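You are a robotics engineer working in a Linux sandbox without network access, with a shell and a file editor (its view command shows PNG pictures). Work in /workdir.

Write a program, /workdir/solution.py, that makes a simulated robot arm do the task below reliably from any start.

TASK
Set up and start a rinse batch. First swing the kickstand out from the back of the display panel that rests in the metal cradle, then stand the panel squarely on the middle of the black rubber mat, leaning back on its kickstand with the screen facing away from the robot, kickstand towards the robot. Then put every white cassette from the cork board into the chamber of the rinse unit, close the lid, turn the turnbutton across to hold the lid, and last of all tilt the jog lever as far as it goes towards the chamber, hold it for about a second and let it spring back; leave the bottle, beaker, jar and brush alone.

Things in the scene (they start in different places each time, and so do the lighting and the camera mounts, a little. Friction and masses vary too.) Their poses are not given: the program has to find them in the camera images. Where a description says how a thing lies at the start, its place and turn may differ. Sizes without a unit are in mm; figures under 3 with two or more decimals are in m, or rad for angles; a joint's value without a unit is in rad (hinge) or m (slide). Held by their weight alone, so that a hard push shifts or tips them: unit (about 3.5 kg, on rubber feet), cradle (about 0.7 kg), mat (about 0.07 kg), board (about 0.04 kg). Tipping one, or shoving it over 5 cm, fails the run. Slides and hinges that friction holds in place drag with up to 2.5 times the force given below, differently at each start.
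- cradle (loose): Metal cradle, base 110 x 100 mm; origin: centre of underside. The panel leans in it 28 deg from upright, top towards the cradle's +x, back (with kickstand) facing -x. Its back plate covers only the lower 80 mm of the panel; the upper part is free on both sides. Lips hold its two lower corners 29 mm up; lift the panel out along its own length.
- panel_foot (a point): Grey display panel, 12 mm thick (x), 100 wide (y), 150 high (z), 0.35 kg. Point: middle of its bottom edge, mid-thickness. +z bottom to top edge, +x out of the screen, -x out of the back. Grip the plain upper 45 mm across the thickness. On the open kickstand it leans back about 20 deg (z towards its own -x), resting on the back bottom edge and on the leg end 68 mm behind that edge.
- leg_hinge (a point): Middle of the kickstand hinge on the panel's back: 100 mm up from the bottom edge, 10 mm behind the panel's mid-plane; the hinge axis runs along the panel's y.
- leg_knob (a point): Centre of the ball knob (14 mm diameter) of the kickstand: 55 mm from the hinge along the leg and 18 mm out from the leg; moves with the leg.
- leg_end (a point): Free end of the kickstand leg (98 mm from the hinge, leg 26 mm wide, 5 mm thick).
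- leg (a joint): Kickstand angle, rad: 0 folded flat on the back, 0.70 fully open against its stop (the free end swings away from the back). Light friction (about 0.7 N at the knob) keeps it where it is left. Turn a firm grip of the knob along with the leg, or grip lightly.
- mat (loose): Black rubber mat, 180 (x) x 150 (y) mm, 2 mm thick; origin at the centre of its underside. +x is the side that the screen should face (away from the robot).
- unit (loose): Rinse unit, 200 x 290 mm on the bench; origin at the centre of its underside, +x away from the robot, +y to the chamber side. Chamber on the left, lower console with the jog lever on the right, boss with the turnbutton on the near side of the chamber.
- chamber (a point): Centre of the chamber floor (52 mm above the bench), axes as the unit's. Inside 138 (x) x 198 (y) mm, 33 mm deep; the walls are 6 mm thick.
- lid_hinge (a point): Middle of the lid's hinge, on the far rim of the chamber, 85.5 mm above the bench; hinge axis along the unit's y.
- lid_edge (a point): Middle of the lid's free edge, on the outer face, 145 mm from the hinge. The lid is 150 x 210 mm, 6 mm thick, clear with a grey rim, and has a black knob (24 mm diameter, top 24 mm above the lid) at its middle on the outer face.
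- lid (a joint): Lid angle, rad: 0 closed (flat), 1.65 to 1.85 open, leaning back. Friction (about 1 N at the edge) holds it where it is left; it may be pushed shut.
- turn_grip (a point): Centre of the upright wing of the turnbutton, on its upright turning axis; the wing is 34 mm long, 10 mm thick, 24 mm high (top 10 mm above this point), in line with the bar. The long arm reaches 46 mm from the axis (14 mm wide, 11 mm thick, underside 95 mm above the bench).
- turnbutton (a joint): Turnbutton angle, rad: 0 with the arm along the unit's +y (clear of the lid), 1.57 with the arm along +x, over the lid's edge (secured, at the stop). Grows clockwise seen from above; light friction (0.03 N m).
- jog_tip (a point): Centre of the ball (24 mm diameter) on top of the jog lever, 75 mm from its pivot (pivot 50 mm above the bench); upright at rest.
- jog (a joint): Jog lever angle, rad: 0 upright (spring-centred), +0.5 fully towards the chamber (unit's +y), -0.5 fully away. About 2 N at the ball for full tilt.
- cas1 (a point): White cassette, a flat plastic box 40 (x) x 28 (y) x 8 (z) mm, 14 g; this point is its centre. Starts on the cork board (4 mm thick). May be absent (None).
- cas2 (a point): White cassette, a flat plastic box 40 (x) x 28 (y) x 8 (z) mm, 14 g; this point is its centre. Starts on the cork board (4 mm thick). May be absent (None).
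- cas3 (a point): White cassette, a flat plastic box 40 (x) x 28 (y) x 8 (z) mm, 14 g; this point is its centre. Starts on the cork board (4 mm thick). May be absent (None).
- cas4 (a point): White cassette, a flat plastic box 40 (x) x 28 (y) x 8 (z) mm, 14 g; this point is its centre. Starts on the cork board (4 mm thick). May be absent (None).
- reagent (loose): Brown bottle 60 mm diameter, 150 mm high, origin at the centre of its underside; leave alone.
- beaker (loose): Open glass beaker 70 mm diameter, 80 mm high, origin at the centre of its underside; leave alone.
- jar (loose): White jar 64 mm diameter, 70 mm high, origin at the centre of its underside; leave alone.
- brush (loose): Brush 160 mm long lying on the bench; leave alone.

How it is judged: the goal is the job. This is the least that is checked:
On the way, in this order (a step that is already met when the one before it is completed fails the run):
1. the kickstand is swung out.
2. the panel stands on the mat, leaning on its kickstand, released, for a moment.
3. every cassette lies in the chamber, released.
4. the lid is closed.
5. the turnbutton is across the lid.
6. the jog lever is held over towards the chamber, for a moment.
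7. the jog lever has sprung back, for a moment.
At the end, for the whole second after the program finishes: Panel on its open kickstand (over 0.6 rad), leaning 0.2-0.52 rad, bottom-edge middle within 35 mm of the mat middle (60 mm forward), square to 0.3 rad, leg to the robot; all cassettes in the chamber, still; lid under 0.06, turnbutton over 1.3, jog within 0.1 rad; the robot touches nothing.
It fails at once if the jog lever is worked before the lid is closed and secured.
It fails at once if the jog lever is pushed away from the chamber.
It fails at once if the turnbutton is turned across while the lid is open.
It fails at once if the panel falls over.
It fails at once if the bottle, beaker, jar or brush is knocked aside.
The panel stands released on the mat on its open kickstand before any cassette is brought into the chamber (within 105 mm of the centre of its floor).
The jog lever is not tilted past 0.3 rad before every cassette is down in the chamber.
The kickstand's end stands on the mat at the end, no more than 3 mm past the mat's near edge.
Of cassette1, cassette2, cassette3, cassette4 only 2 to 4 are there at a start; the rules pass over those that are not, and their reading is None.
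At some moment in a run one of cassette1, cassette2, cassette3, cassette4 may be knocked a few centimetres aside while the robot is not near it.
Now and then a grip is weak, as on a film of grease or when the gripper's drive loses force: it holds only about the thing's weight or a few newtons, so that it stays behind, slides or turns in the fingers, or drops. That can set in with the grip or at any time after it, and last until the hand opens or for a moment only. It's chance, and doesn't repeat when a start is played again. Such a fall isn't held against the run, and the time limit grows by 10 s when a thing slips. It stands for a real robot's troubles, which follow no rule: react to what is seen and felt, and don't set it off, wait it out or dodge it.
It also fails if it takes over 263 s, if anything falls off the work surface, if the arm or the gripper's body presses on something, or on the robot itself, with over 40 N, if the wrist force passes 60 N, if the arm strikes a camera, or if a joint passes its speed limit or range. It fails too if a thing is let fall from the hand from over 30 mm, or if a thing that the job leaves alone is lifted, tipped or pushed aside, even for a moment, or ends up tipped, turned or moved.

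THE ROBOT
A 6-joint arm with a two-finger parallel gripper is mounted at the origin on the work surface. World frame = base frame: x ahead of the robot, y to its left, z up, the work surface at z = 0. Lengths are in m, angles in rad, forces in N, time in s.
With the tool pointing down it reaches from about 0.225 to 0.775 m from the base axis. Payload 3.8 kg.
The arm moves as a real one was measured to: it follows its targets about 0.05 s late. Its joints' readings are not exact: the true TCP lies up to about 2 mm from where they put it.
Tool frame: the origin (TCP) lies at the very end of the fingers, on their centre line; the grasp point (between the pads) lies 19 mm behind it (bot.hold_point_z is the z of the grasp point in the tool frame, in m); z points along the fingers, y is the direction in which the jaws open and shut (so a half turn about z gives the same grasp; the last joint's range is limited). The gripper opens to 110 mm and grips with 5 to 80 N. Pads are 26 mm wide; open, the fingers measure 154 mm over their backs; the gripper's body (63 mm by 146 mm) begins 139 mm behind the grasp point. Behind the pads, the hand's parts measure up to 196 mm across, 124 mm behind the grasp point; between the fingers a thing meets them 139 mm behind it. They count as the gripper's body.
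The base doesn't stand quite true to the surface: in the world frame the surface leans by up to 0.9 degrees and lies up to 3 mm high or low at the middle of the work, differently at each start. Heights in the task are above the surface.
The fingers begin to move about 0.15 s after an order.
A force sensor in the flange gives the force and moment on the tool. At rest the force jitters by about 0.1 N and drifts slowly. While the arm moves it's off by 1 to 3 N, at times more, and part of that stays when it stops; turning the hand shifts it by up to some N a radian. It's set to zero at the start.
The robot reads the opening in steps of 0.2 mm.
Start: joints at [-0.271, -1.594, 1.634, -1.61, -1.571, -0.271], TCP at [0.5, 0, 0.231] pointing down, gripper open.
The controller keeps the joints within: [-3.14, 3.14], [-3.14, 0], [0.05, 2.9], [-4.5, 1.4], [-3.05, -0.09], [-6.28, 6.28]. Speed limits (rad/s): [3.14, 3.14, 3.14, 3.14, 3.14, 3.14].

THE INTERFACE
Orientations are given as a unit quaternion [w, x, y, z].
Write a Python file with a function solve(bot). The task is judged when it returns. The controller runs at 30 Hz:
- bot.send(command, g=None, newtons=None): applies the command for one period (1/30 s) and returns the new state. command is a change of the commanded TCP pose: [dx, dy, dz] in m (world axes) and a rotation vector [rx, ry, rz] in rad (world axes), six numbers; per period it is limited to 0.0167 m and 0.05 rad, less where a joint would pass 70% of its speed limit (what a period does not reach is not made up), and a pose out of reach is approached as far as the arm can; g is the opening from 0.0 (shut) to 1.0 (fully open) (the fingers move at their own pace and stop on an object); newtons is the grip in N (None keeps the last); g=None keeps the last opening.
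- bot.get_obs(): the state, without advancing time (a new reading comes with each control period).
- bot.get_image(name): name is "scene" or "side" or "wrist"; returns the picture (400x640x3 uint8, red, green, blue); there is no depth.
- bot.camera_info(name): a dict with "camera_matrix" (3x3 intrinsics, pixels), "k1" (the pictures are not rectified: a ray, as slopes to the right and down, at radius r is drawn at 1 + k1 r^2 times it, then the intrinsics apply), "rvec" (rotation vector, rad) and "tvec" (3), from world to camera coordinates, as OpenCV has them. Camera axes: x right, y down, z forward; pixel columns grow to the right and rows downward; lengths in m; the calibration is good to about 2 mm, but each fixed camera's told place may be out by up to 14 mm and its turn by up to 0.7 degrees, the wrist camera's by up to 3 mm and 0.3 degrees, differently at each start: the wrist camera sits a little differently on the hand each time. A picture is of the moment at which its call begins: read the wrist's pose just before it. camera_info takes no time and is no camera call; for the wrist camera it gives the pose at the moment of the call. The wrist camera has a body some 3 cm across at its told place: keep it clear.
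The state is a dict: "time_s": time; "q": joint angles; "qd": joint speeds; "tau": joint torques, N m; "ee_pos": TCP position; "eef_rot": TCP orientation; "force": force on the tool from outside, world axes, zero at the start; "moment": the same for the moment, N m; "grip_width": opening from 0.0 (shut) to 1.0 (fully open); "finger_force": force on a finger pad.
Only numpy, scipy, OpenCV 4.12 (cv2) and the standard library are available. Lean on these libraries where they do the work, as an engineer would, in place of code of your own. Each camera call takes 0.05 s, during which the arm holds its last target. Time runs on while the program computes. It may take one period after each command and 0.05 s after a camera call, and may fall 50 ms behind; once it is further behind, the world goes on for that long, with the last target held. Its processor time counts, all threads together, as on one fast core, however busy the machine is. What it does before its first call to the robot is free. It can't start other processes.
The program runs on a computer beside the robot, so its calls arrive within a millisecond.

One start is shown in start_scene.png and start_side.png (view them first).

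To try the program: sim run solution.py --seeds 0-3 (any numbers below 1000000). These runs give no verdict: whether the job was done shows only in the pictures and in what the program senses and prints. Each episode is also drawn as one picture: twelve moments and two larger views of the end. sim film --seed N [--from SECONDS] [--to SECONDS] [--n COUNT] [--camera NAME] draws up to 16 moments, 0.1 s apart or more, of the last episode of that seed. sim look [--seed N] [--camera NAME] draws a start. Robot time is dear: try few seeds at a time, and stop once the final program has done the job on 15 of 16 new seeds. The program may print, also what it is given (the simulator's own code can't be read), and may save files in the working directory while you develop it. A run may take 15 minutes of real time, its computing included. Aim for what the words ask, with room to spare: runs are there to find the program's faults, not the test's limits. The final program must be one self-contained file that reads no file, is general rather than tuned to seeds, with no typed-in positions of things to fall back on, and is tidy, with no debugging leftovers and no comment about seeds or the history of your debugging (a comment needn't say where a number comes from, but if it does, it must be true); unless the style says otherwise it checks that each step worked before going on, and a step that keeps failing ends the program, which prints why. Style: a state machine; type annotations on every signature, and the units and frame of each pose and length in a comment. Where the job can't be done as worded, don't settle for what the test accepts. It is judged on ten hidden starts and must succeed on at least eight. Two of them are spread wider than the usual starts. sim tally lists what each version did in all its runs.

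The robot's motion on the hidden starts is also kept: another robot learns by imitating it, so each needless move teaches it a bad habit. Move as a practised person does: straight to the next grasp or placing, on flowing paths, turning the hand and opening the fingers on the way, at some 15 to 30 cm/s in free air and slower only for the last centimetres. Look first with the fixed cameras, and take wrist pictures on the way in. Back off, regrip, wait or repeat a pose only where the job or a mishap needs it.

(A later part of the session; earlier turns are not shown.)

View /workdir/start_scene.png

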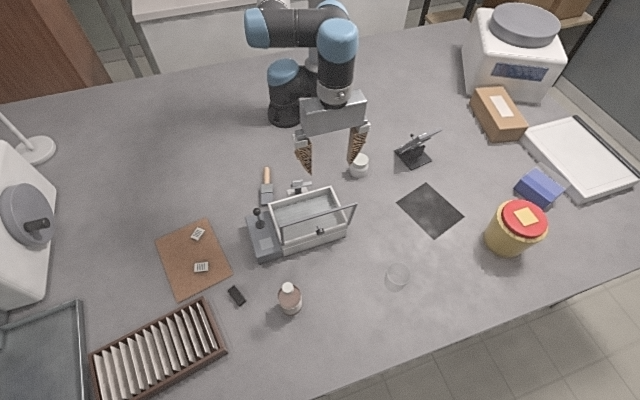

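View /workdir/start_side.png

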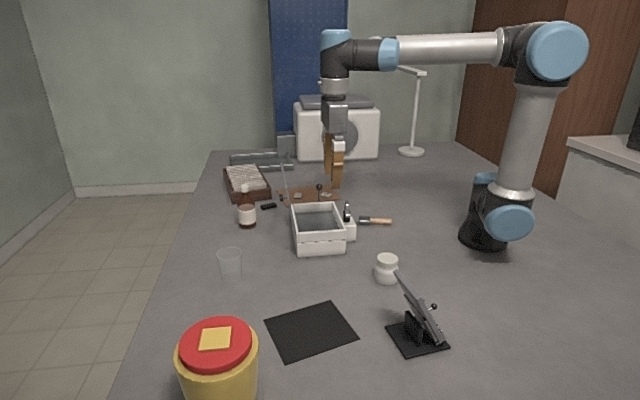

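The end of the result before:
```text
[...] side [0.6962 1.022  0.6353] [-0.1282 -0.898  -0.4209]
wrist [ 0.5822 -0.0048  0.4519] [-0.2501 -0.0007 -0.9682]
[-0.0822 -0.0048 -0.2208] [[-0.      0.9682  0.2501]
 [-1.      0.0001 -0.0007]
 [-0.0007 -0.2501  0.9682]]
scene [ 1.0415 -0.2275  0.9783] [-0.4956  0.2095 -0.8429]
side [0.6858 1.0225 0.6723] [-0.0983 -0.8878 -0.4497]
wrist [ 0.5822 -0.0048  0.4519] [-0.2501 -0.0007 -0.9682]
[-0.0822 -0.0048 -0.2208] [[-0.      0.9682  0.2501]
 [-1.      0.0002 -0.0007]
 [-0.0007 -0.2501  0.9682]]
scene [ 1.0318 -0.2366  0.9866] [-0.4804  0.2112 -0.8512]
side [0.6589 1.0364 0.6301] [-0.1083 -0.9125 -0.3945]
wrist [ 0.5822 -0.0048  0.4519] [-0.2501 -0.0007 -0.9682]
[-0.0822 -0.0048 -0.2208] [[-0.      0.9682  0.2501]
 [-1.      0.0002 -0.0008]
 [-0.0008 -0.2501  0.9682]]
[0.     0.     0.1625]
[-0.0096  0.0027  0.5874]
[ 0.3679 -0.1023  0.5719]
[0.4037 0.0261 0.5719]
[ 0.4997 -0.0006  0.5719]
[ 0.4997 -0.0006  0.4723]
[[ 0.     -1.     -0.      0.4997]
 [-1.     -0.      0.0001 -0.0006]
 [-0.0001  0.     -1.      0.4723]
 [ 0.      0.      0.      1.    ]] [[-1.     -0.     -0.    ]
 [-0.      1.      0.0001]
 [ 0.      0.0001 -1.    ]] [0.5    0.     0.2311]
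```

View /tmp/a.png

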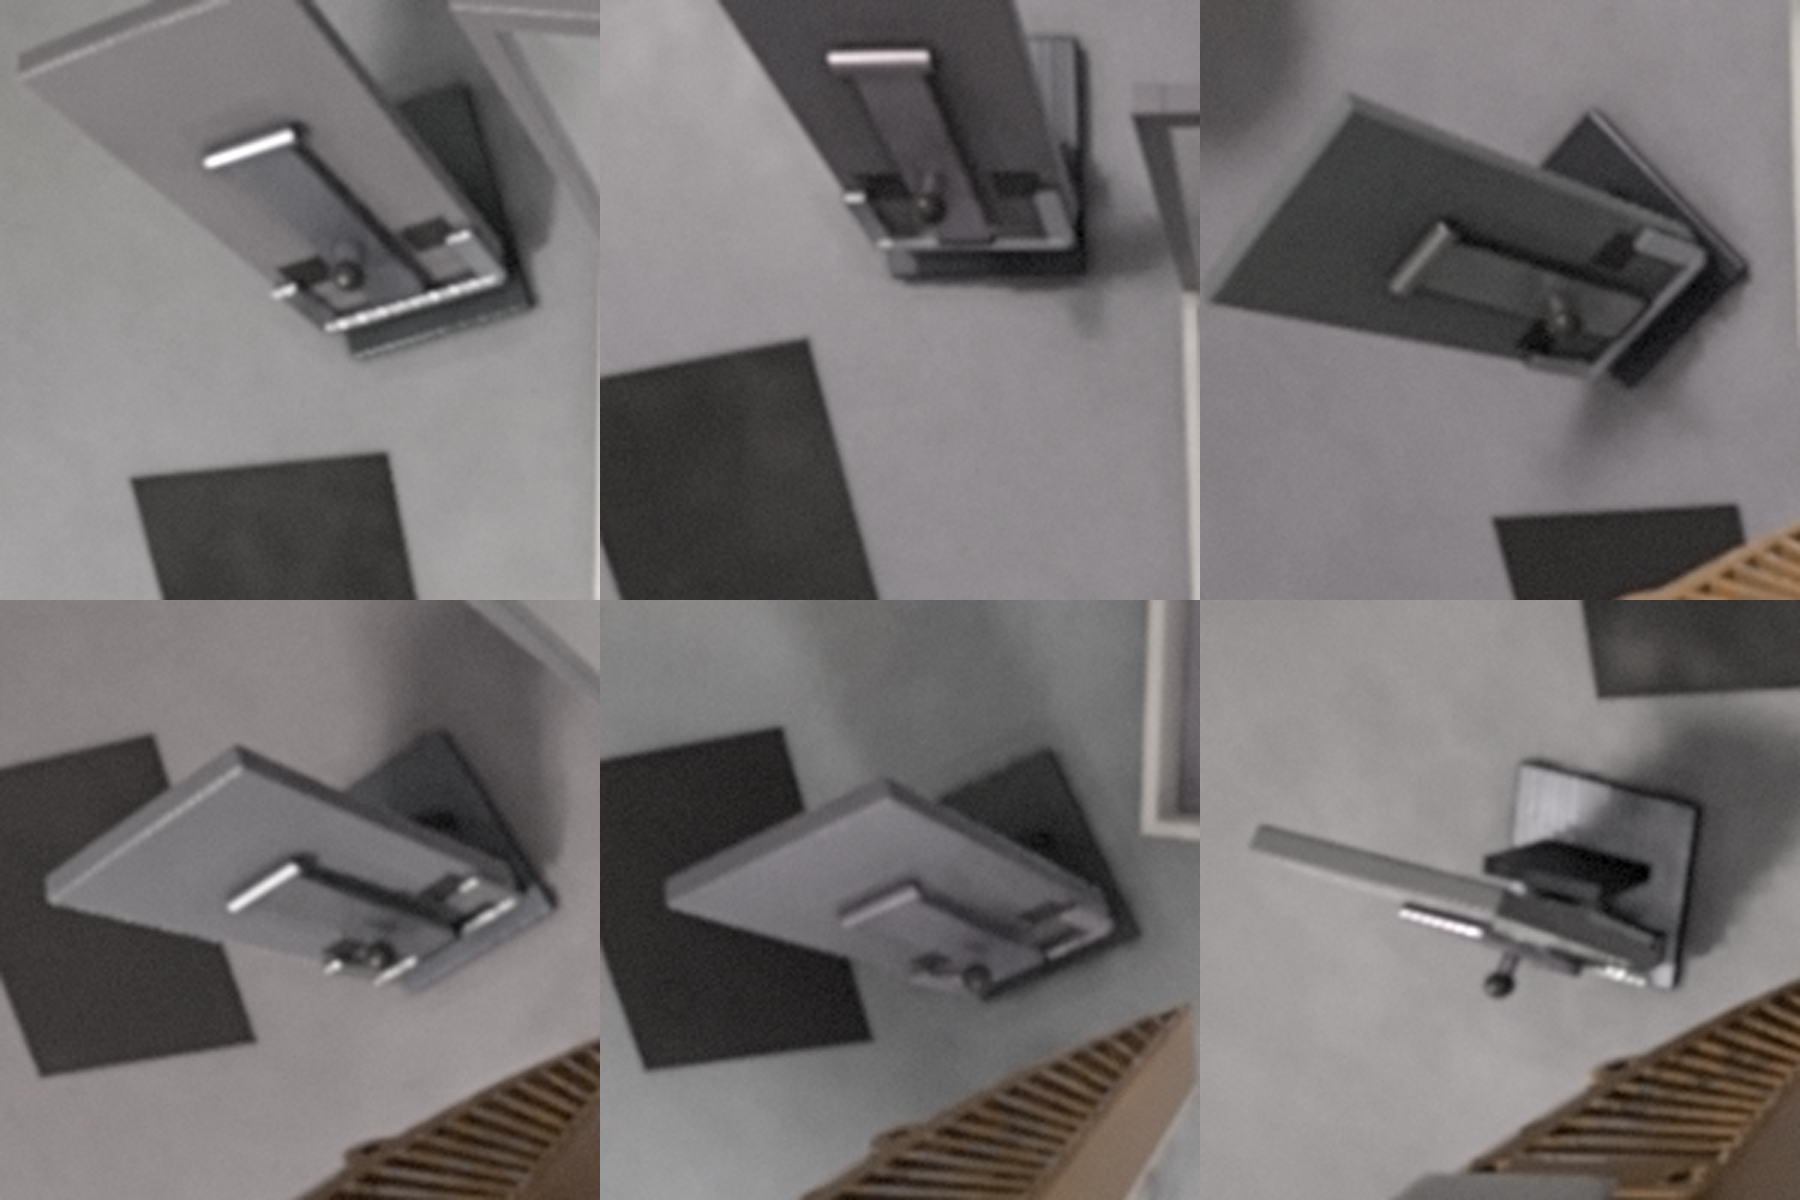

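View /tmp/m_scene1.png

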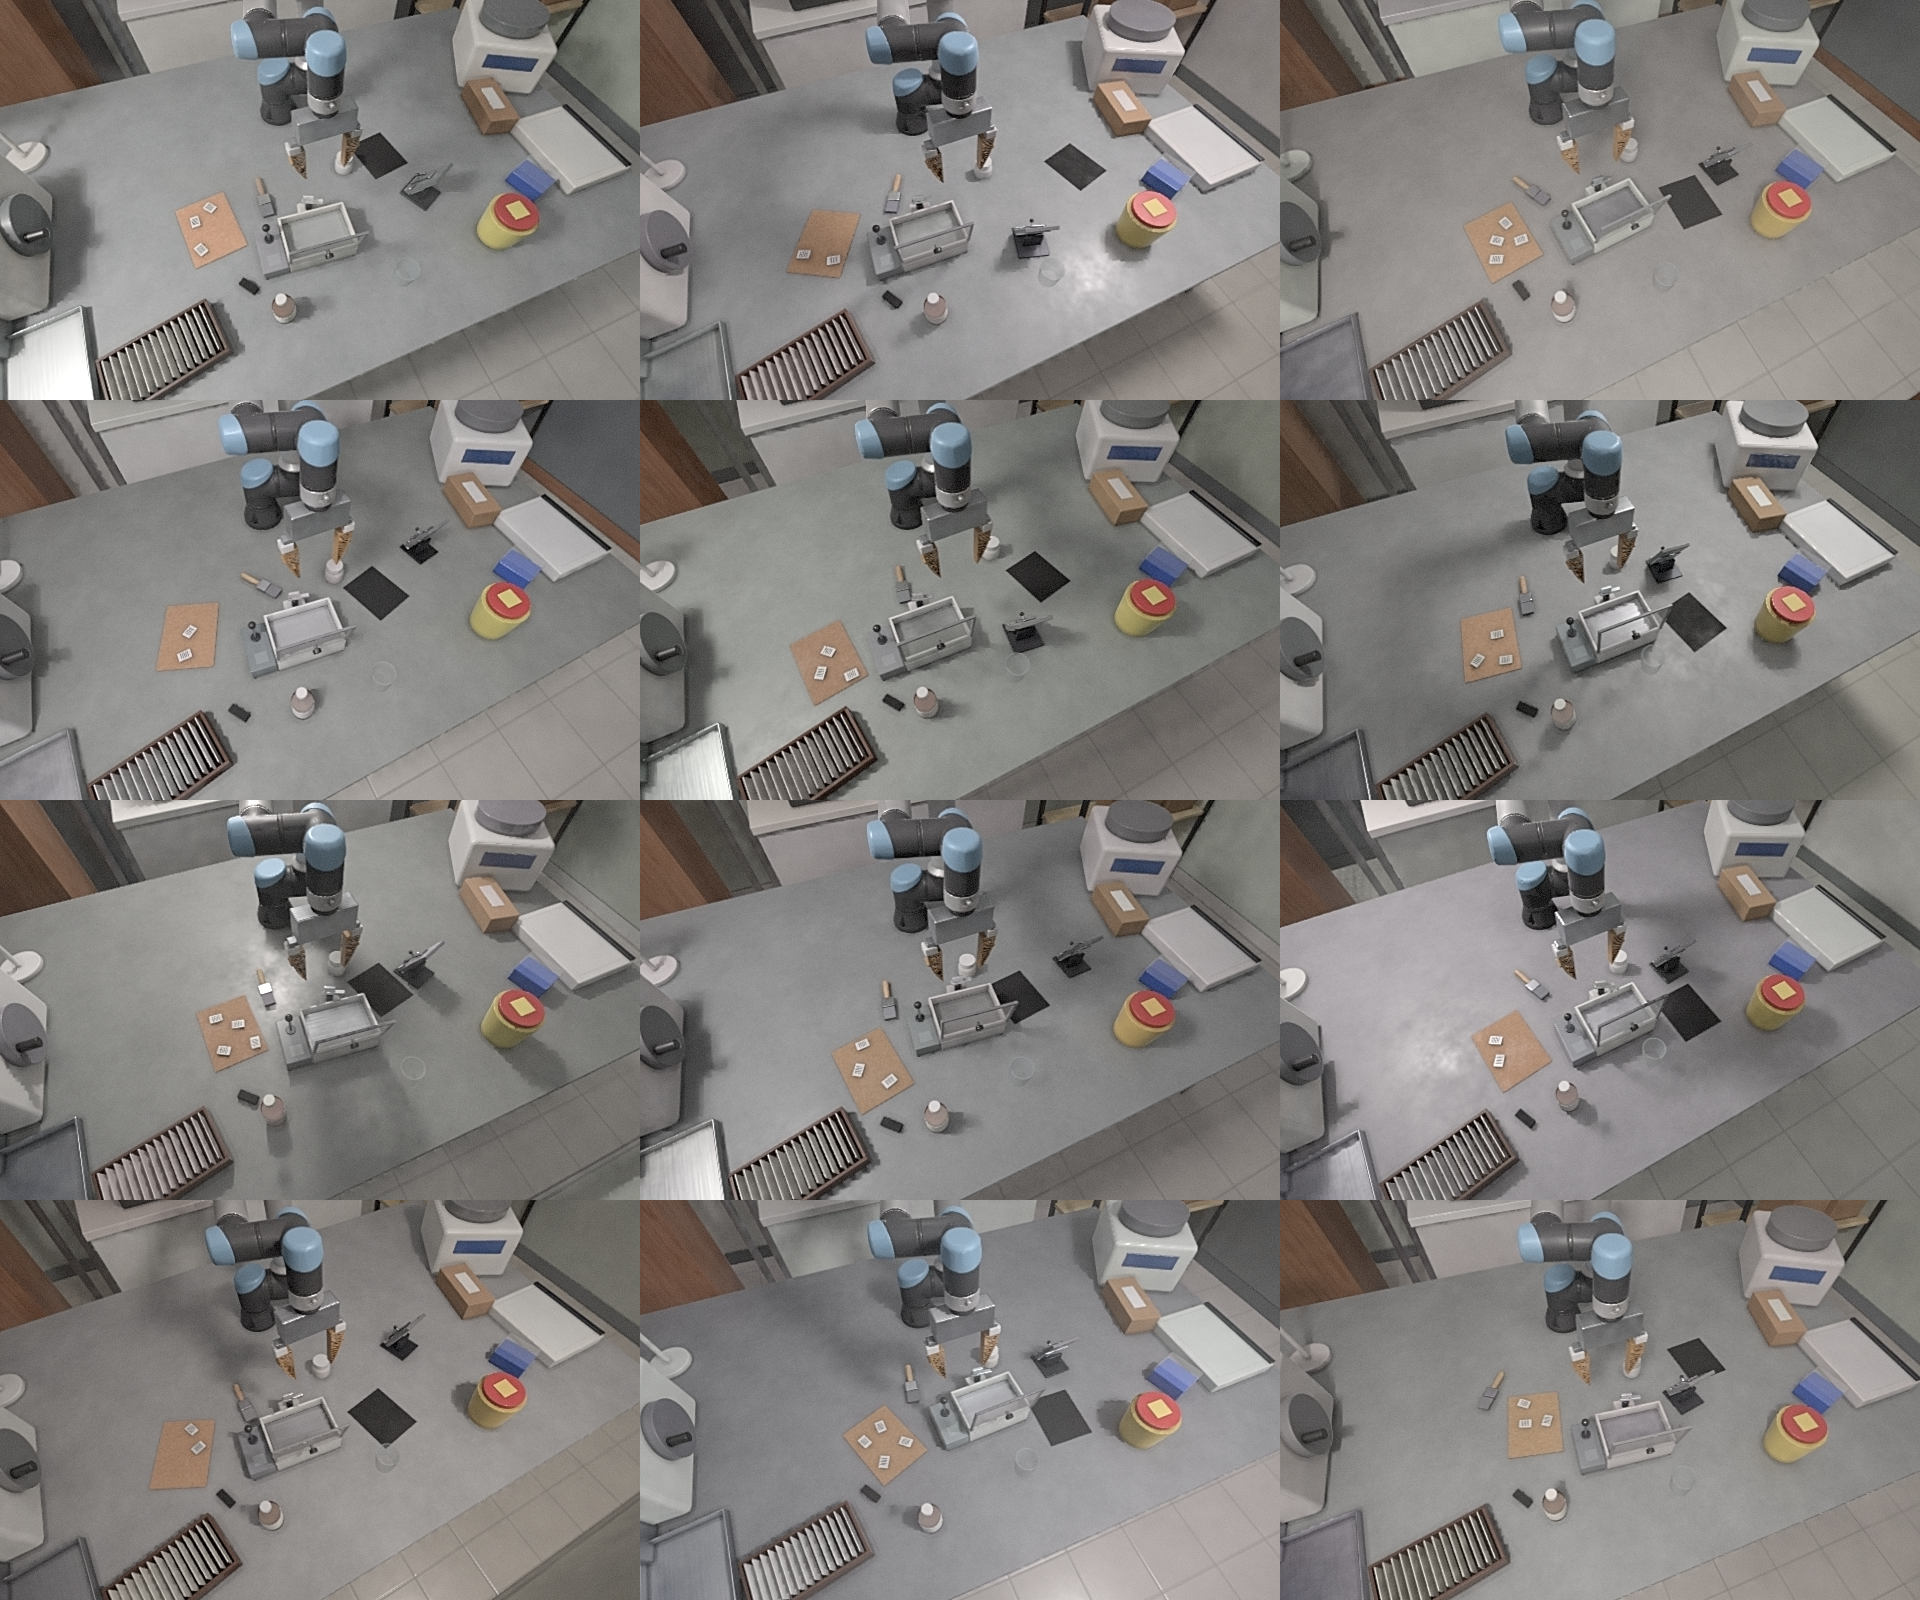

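```bash
cd /workdir; cat > dev/u.py <<'E'
import pickle,cv2,numpy as np
from scipy.spatial.transform import Rotation as Rot
np.set_printoptions(precision=4,suppress=True,linewidth=160)
def back(i,uv,z):
    R=cv2.Rodrigues(i['rvec'])[0];c=-R.T@i['tvec']
    p=cv2.undistortPoints(np.array([[uv]],float),i['camera_matrix'],np.array([i['k1'],0,0,0])).ravel()
    d=R.T@np.r_[p,1];return c+d*(z-c[2])/d[2]
def load(s): return pickle.load(open(f'/workdir/data/start{s}.pkl','rb'))
E
cd dev; python3 -c "
from u import *
d=load(5);i=d['wrist'][0]
for uv,z in [((116,153),.005),((176,168),.005),((169,229),.005),((254,40),.085),((424,51),.085),((410,171),.085),((253,162),.085),((570,190),0),((459,141),.125)]: print(back(i,uv,z))
"
```

```text
[0.544 0.324 0.005]
[0.5187 0.2262 0.005 ]
[0.4132 0.2522 0.005 ]
[0.6847 0.0721 0.085 ]
[ 0.6732 -0.1337  0.085 ]
[ 0.5257 -0.1271  0.085 ]
[0.5376 0.0807 0.085 ]
[ 0.4813 -0.4412  0.    ]
[ 0.5673 -0.1688  0.125 ]
```

```bash
cd /workdir; cat > dev/survey.py <<'E'
import pickle,numpy as np
from scipy.spatial.transform import Rotation as Rot
D=Rot.from_quat([0,0,1,0],scalar_first=True)
def solve(bot):
    o=bot.get_obs();P=[o['ee_pos'].copy(),Rot.from_quat(o['eef_rot'],scalar_first=True)];out=[];log=[]
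    def go(p,yaw,tilt=0,g=1):
        R=Rot.from_euler('z',yaw)*Rot.from_euler('y',-tilt)*D
        dp=np.array(p)-P[0];dr=(R*P[1].inv()).as_rotvec()
        n=int(max(np.linalg.norm(dp)/.2,np.linalg.norm(dr)/.8,.5)*30)
        s=np.diff((1-np.cos(np.linspace(0,np.pi,n+1)))/2)
        for k in s: log.append((P[0].copy(),bot.send(np.r_[dp*k,dr*k],g)));P[0]+=dp*k
        P[1]=R
        for k in range(8): log.append((P[0].copy(),bot.send(np.zeros(6),g)))
        o=bot.get_obs();out.append((o,bot.camera_info('wrist'),bot.get_image('wrist')));print(p,o['ee_pos'],o['force'],o['grip_width'])
    go([.42,.27,.24],-.25,.2)
    go([.40,.30,.13],-.25,.4,.4)
    go([.41,.30,.11],-.25,.35,.3)
    go([.47,.18,.20],1.32,.3,1)
    go([.52,.29,.20],1.32,0,.4)
    go([.50,-.02,.20],1.5,0,0)
    go([.51,-.03,.16],0,0,1)
    go([.52,-.17,.17],0,0,.5)
    go([.48,-.27,.16],1.3,.4,1)
    go([.46,-.40,.12],0,0,.5)
    go([.46,-.42,.05],0,0,.5)
    for n in ['scene','side']: out.append((o,bot.camera_info(n),bot.get_image(n)))
    pickle.dump((out,log),open('/workdir/data/survey.pkl','wb'))
E
sim run dev/survey.py --seeds 5; cd dev; python3 -c "
from u import *
o,l=pickle.load(open('../data/survey.pkl','rb'))
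cv2.imwrite('/tmp/a.png',np.vstack([np.hstack([o[r*3+c][2][...,::-1] for c in range(3)]) for r in range(4)]))
"
```

View /tmp/a.png

```text
seed 5: ran (17.82 s)
  peaks (forces smoothed over 0.04 s; joint_speed as a share of its limit): {'wrist_N': 3.43, 'joint_speed': 0.57}
  printed:
    [0.42, 0.27, 0.24] [0.41998075 0.26999765 0.24000745] [-0.16284569 -1.00851925 -0.44754743] 1.000045248868778
    [0.4, 0.3, 0.13] [0.39999468 0.30000147 0.13000451] [-0.80813501  0.26368952  0.14143645] 0.4000180995475113
    [0.41, 0.3, 0.11] [0.40998802 0.30002386 0.1099879 ] [-1.16218975  0.13037872 -0.0824555 ] 0.2992941176470588
    [0.47, 0.18, 0.2] [0.46999915 0.17996745 0.19998161] [-0.94950549 -4.12813337 -1.49662592] 1.000045248868778
    [0.52, 0.29, 0.2] [0.51999044 0.29001129 0.19993311] [-0.90156142 -2.08527593  0.17207253] 0.4000180995475113
    [0.5, -0.02, 0.2] [ 0.49996761 -0.02001575  0.19997639] [-1.09759665 -1.74381572  0.2238777 ] 0.004316742081447964
    [0.51, -0.03, 0.16] [ 0.50998169 -0.0299972   0.15996676] [ 0.62342806 -0.16372674  0.79569851] 1.000045248868778
    [0.52, -0.17, 0.17] [ 0.5199802  -0.17006688  0.16995983] [ 0.82694388  0.29730914 -0.54055587] 0.49930316742081443
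    [0.48, -0.27, 0.16] [ 0.48000941 -0.27001538  0.16002061] [-1.05312796 -3.90068436 -0.81161034] 1.000045248868778
    [0.46, -0.4, 0.12] [ 0.45998039 -0.39999766  0.11996947] [ 0.80218409  0.29440516 -0.16961574] 0.49930316742081443
    [0.46, -0.42, 0.05] [ 0.45999154 -0.42001236  0.04994946] [ 0.77331493 -0.6053886  -0.13942914] 0.49930316742081443
seed 5 drawn, picture: /workdir/pics/film_27_5.png
1 run
```

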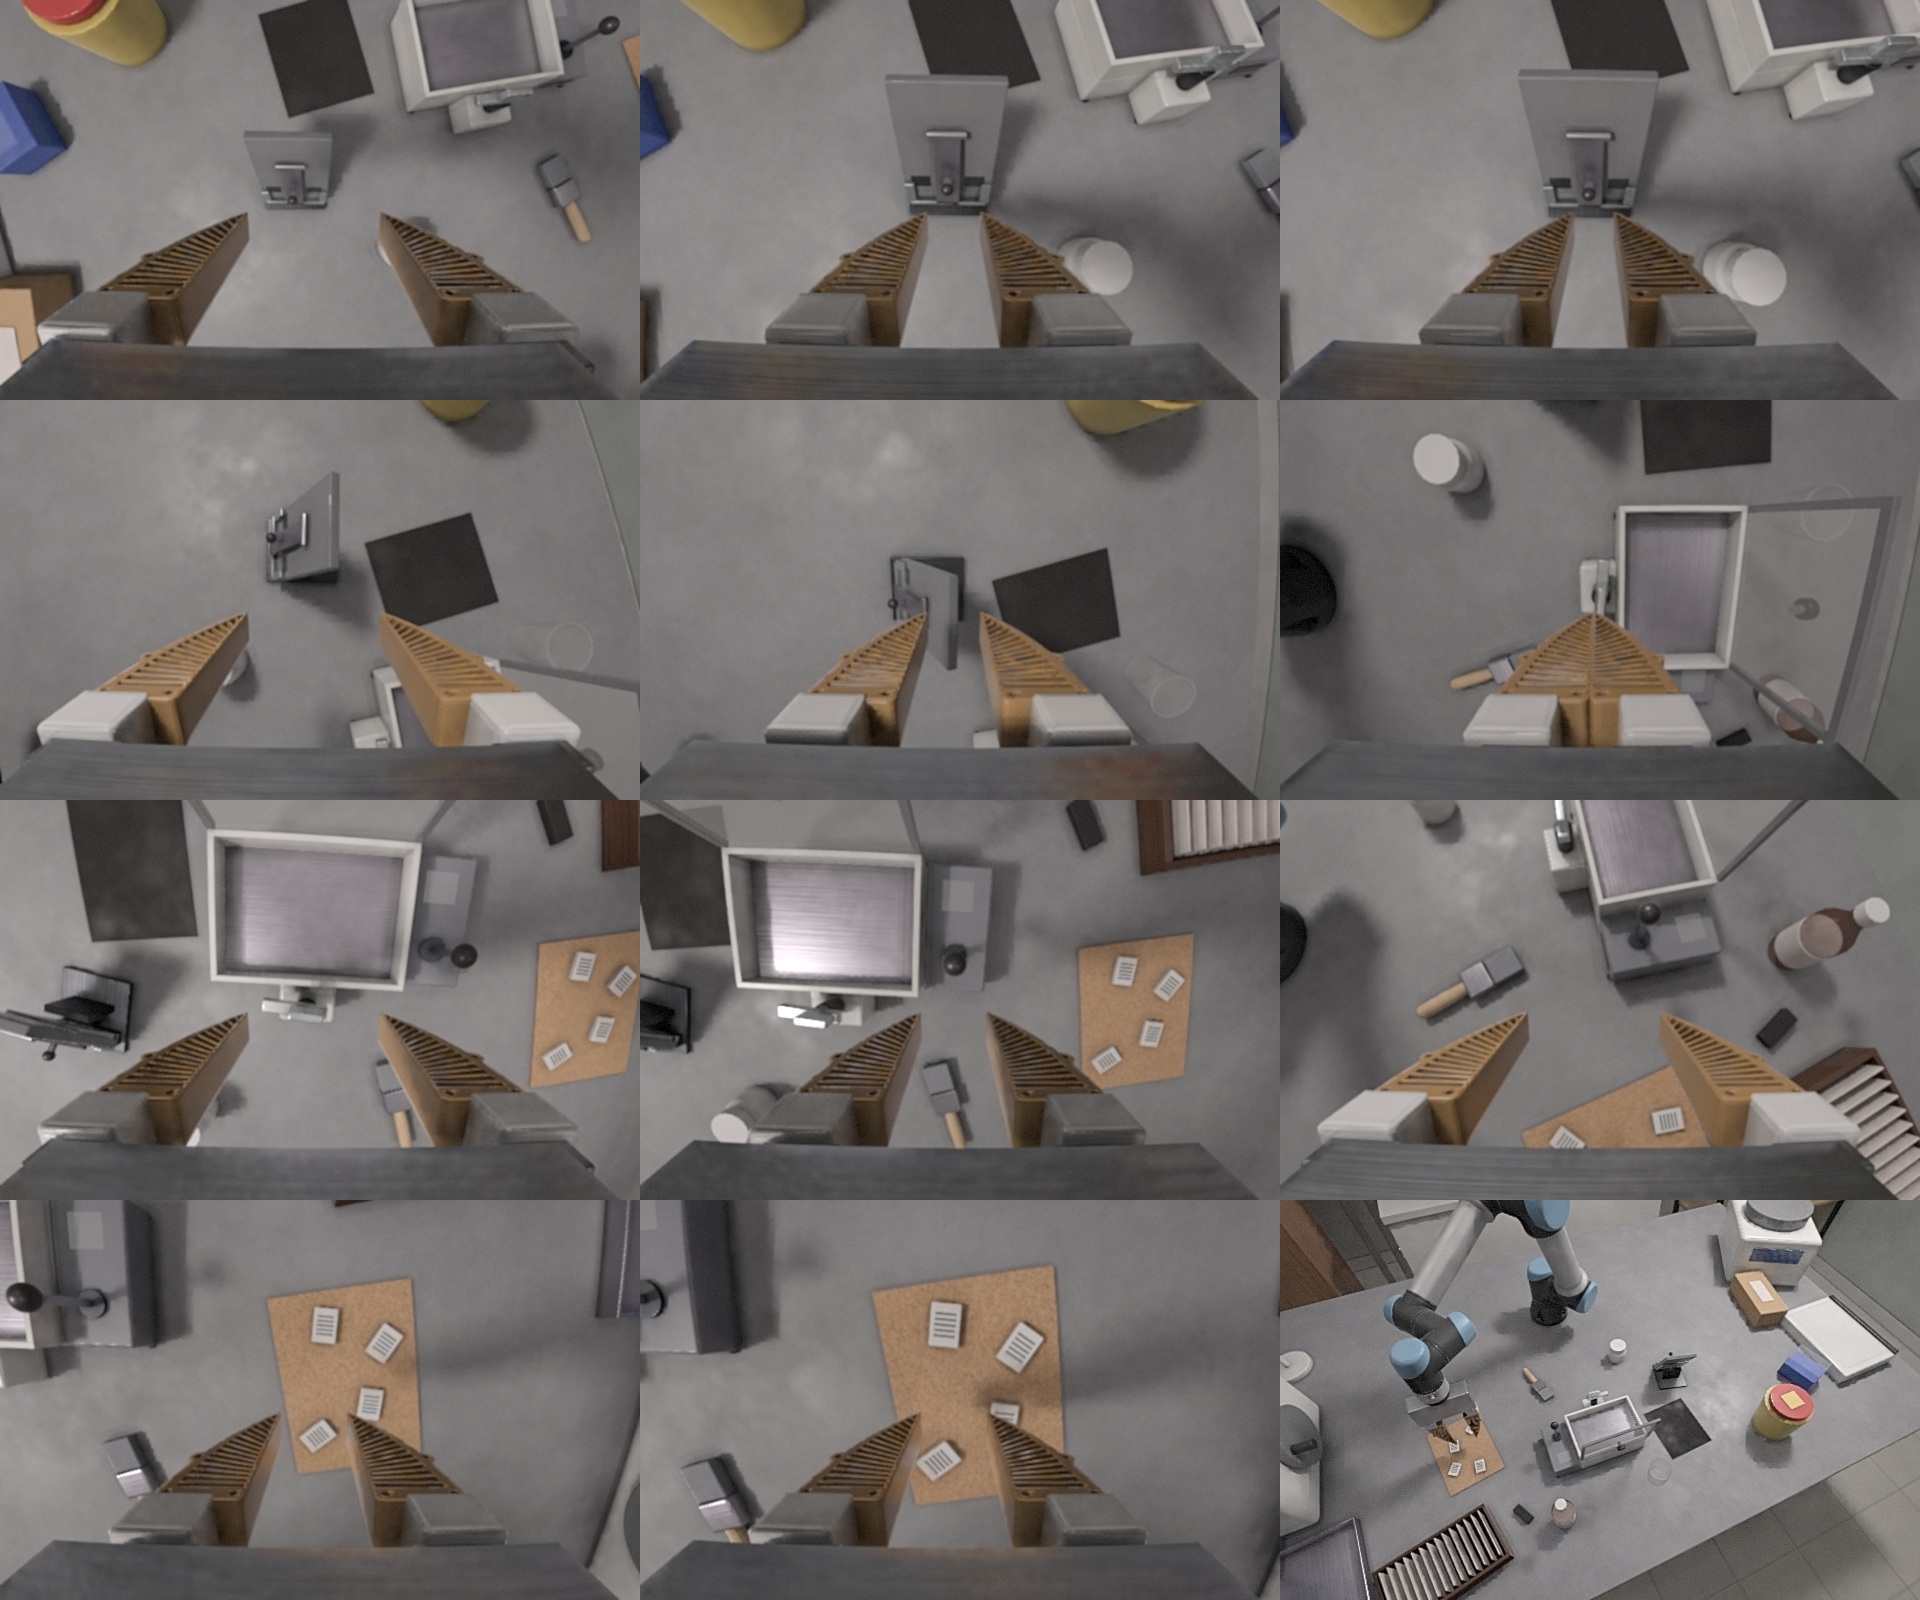

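```bash
cd /workdir/dev; python3 -c "
from u import *
o,l=pickle.load(open('../data/survey.pkl','rb'))
def c(i,x,y,s=150): return cv2.resize(np.clip((o[i][2][y:y+s,x:x+s,::-1]-20.)*1.4,0,255).astype('u1'),(600,600),interpolation=cv2.INTER_CUBIC)
cv2.imwrite('/tmp/a.png',np.vstack([np.hstack([c(2,230,65,160),c(3,230,60),c(6,0,130)]),np.hstack([c(2,490,0),c(6,230,120),c(8,250,0,200)])]))
"
```

View /tmp/a.png

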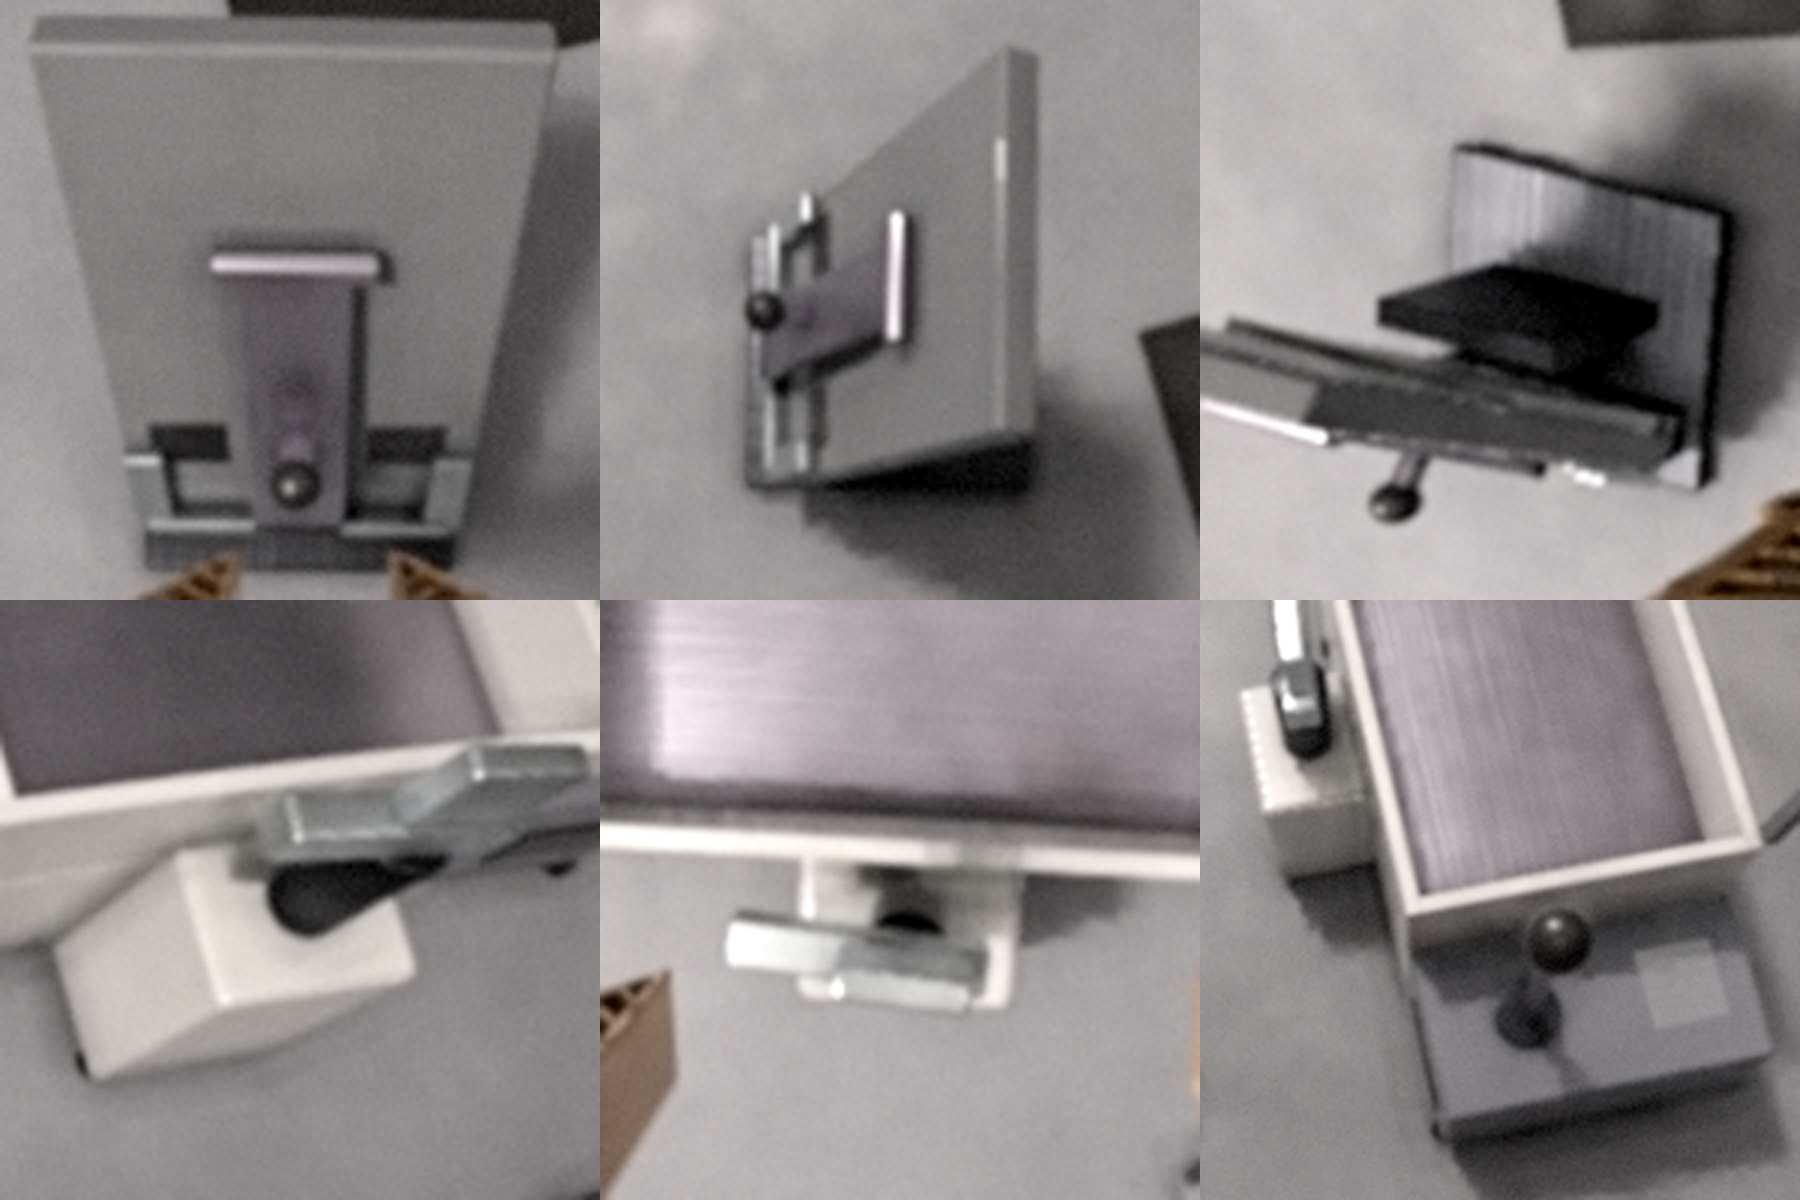

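```bash
cd /workdir/dev; cat > tri.py <<'E'
from u import *
o,l=pickle.load(open('../data/survey.pkl','rb'))
C={0:(2,230,65,160),1:(3,230,60,150),2:(6,0,130,150),3:(2,490,0,150),4:(6,230,120,150),5:(8,250,0,200)}
def px(u,v):
    i,x,y,s=C[u//600+3*(v//600)];return i,(x+(u%600+.5)*s/600-.5,y+(v%600+.5)*s/600-.5)
def tri(*a):
    A=np.zeros((3,3));b=np.zeros(3)
    for p in a:
        i,uv=px(*p) if len(p)==2 else (p[0],p[1:])
        c=back(o[i][1],uv,1);d=back(o[i][1],uv,0)-c;d/=np.linalg.norm(d);M=np.eye(3)-np.outer(d,d);A+=M;b+=M@c
    return np.linalg.solve(A,b)
def bk(p,z): i,uv=px(*p);return back(o[i][1],uv,z)
r=[back(o[6][1],uv,.085) for uv in [(208,29),(421,43),(404,190),(211,180)]];print(np.array(r))
c=np.mean(r,0);e=r[0]+r[1]-r[2]-r[3];R=Rot.from_euler('z',np.arctan2(e[1],e[0])).as_matrix();c[2]=0
U=lambda p:R.T@(p-c)
print(c,'jog',U(tri((1558,940),(6,463,155),(7,314,163),(9,23,97))))
print('boss',U(tri((225,1003),(803,998),(1243,690))),U(tri((413,975),(1008,1005),(1268,812))))
print('console',U(tri((1447,1118),(6,455,186))),U(tri((1772,1048),(6,476,59))))
print('wing',U(tri((478,780),(832,1000))),U(tri((588,775),(970,1008))))
print('arm',U(tri((293,840),(727,965))))
print('bossfoot',U(bk((92,1078),.003)),'cons',U(bk((1447,1142),0.003)))
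t=[tri((33,45),(1003,50)),tri((555,55),(1003,432))];print(t)
e=t[0]-t[1];R=Rot.from_euler('z',np.arctan2(-e[0],e[1])).as_matrix()
b=[bk(p,.006) for p in [(1455,150),(1722,212),(1700,485)]];c=(b[0]+b[2])/2;c[2]=0;print(c,e)
print([U(p) for p in b],[U(p) for p in t])
print('knob',U(tri((295,483),(763,310),(1393,500))),'hinge',U(tri((212,265),(898,212))),U(tri((380,265),(895,340))))
print([back(o[10][1],uv,.004) for uv in [(233,92),(413,66),(276,305)]])
E
python3 tri.py
```

```text
[[ 0.6855  0.0715  0.085 ]
 [ 0.6728 -0.1353  0.085 ]
 [ 0.5258 -0.1285  0.085 ]
 [ 0.5369  0.0809  0.085 ]]
[ 0.6052 -0.0278  0.    ] jog [-0.0291 -0.1443  0.1215]
boss [-0.1233  0.0331  0.0576] [-0.1234 -0.0296  0.0561]
console [-0.0732 -0.1798  0.0477] [ 0.072  -0.1796  0.0485]
wing [-0.1022  0.0166  0.1233] [-0.1033 -0.0172  0.1214]
arm [-0.101   0.0463  0.1024]
bossfoot [-0.1262  0.0353  0.003 ] cons [-0.0715 -0.1809  0.003 ]
[array([0.5242, 0.3236, 0.1638]), array([0.4996, 0.2302, 0.1619])]
[0.4784 0.2889 0.    ] [0.0246 0.0934 0.0018]
[array([0.0524, 0.0494, 0.006 ]), array([ 0.0549, -0.0491,  0.006 ]), array([-0.0524, -0.0494,  0.006 ])] [array([0.0355, 0.0453, 0.1638]), array([ 0.0355, -0.0513,  0.1619])]
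knob [-0.0364 -0.0002  0.0825] hinge [0.0069 0.0165 0.1252] [ 0.0066 -0.0202  0.1266]
[array([ 0.5734, -0.3478,  0.004 ]), array([ 0.5957, -0.5096,  0.004 ]), array([ 0.3524, -0.3785,  0.004 ])]
```

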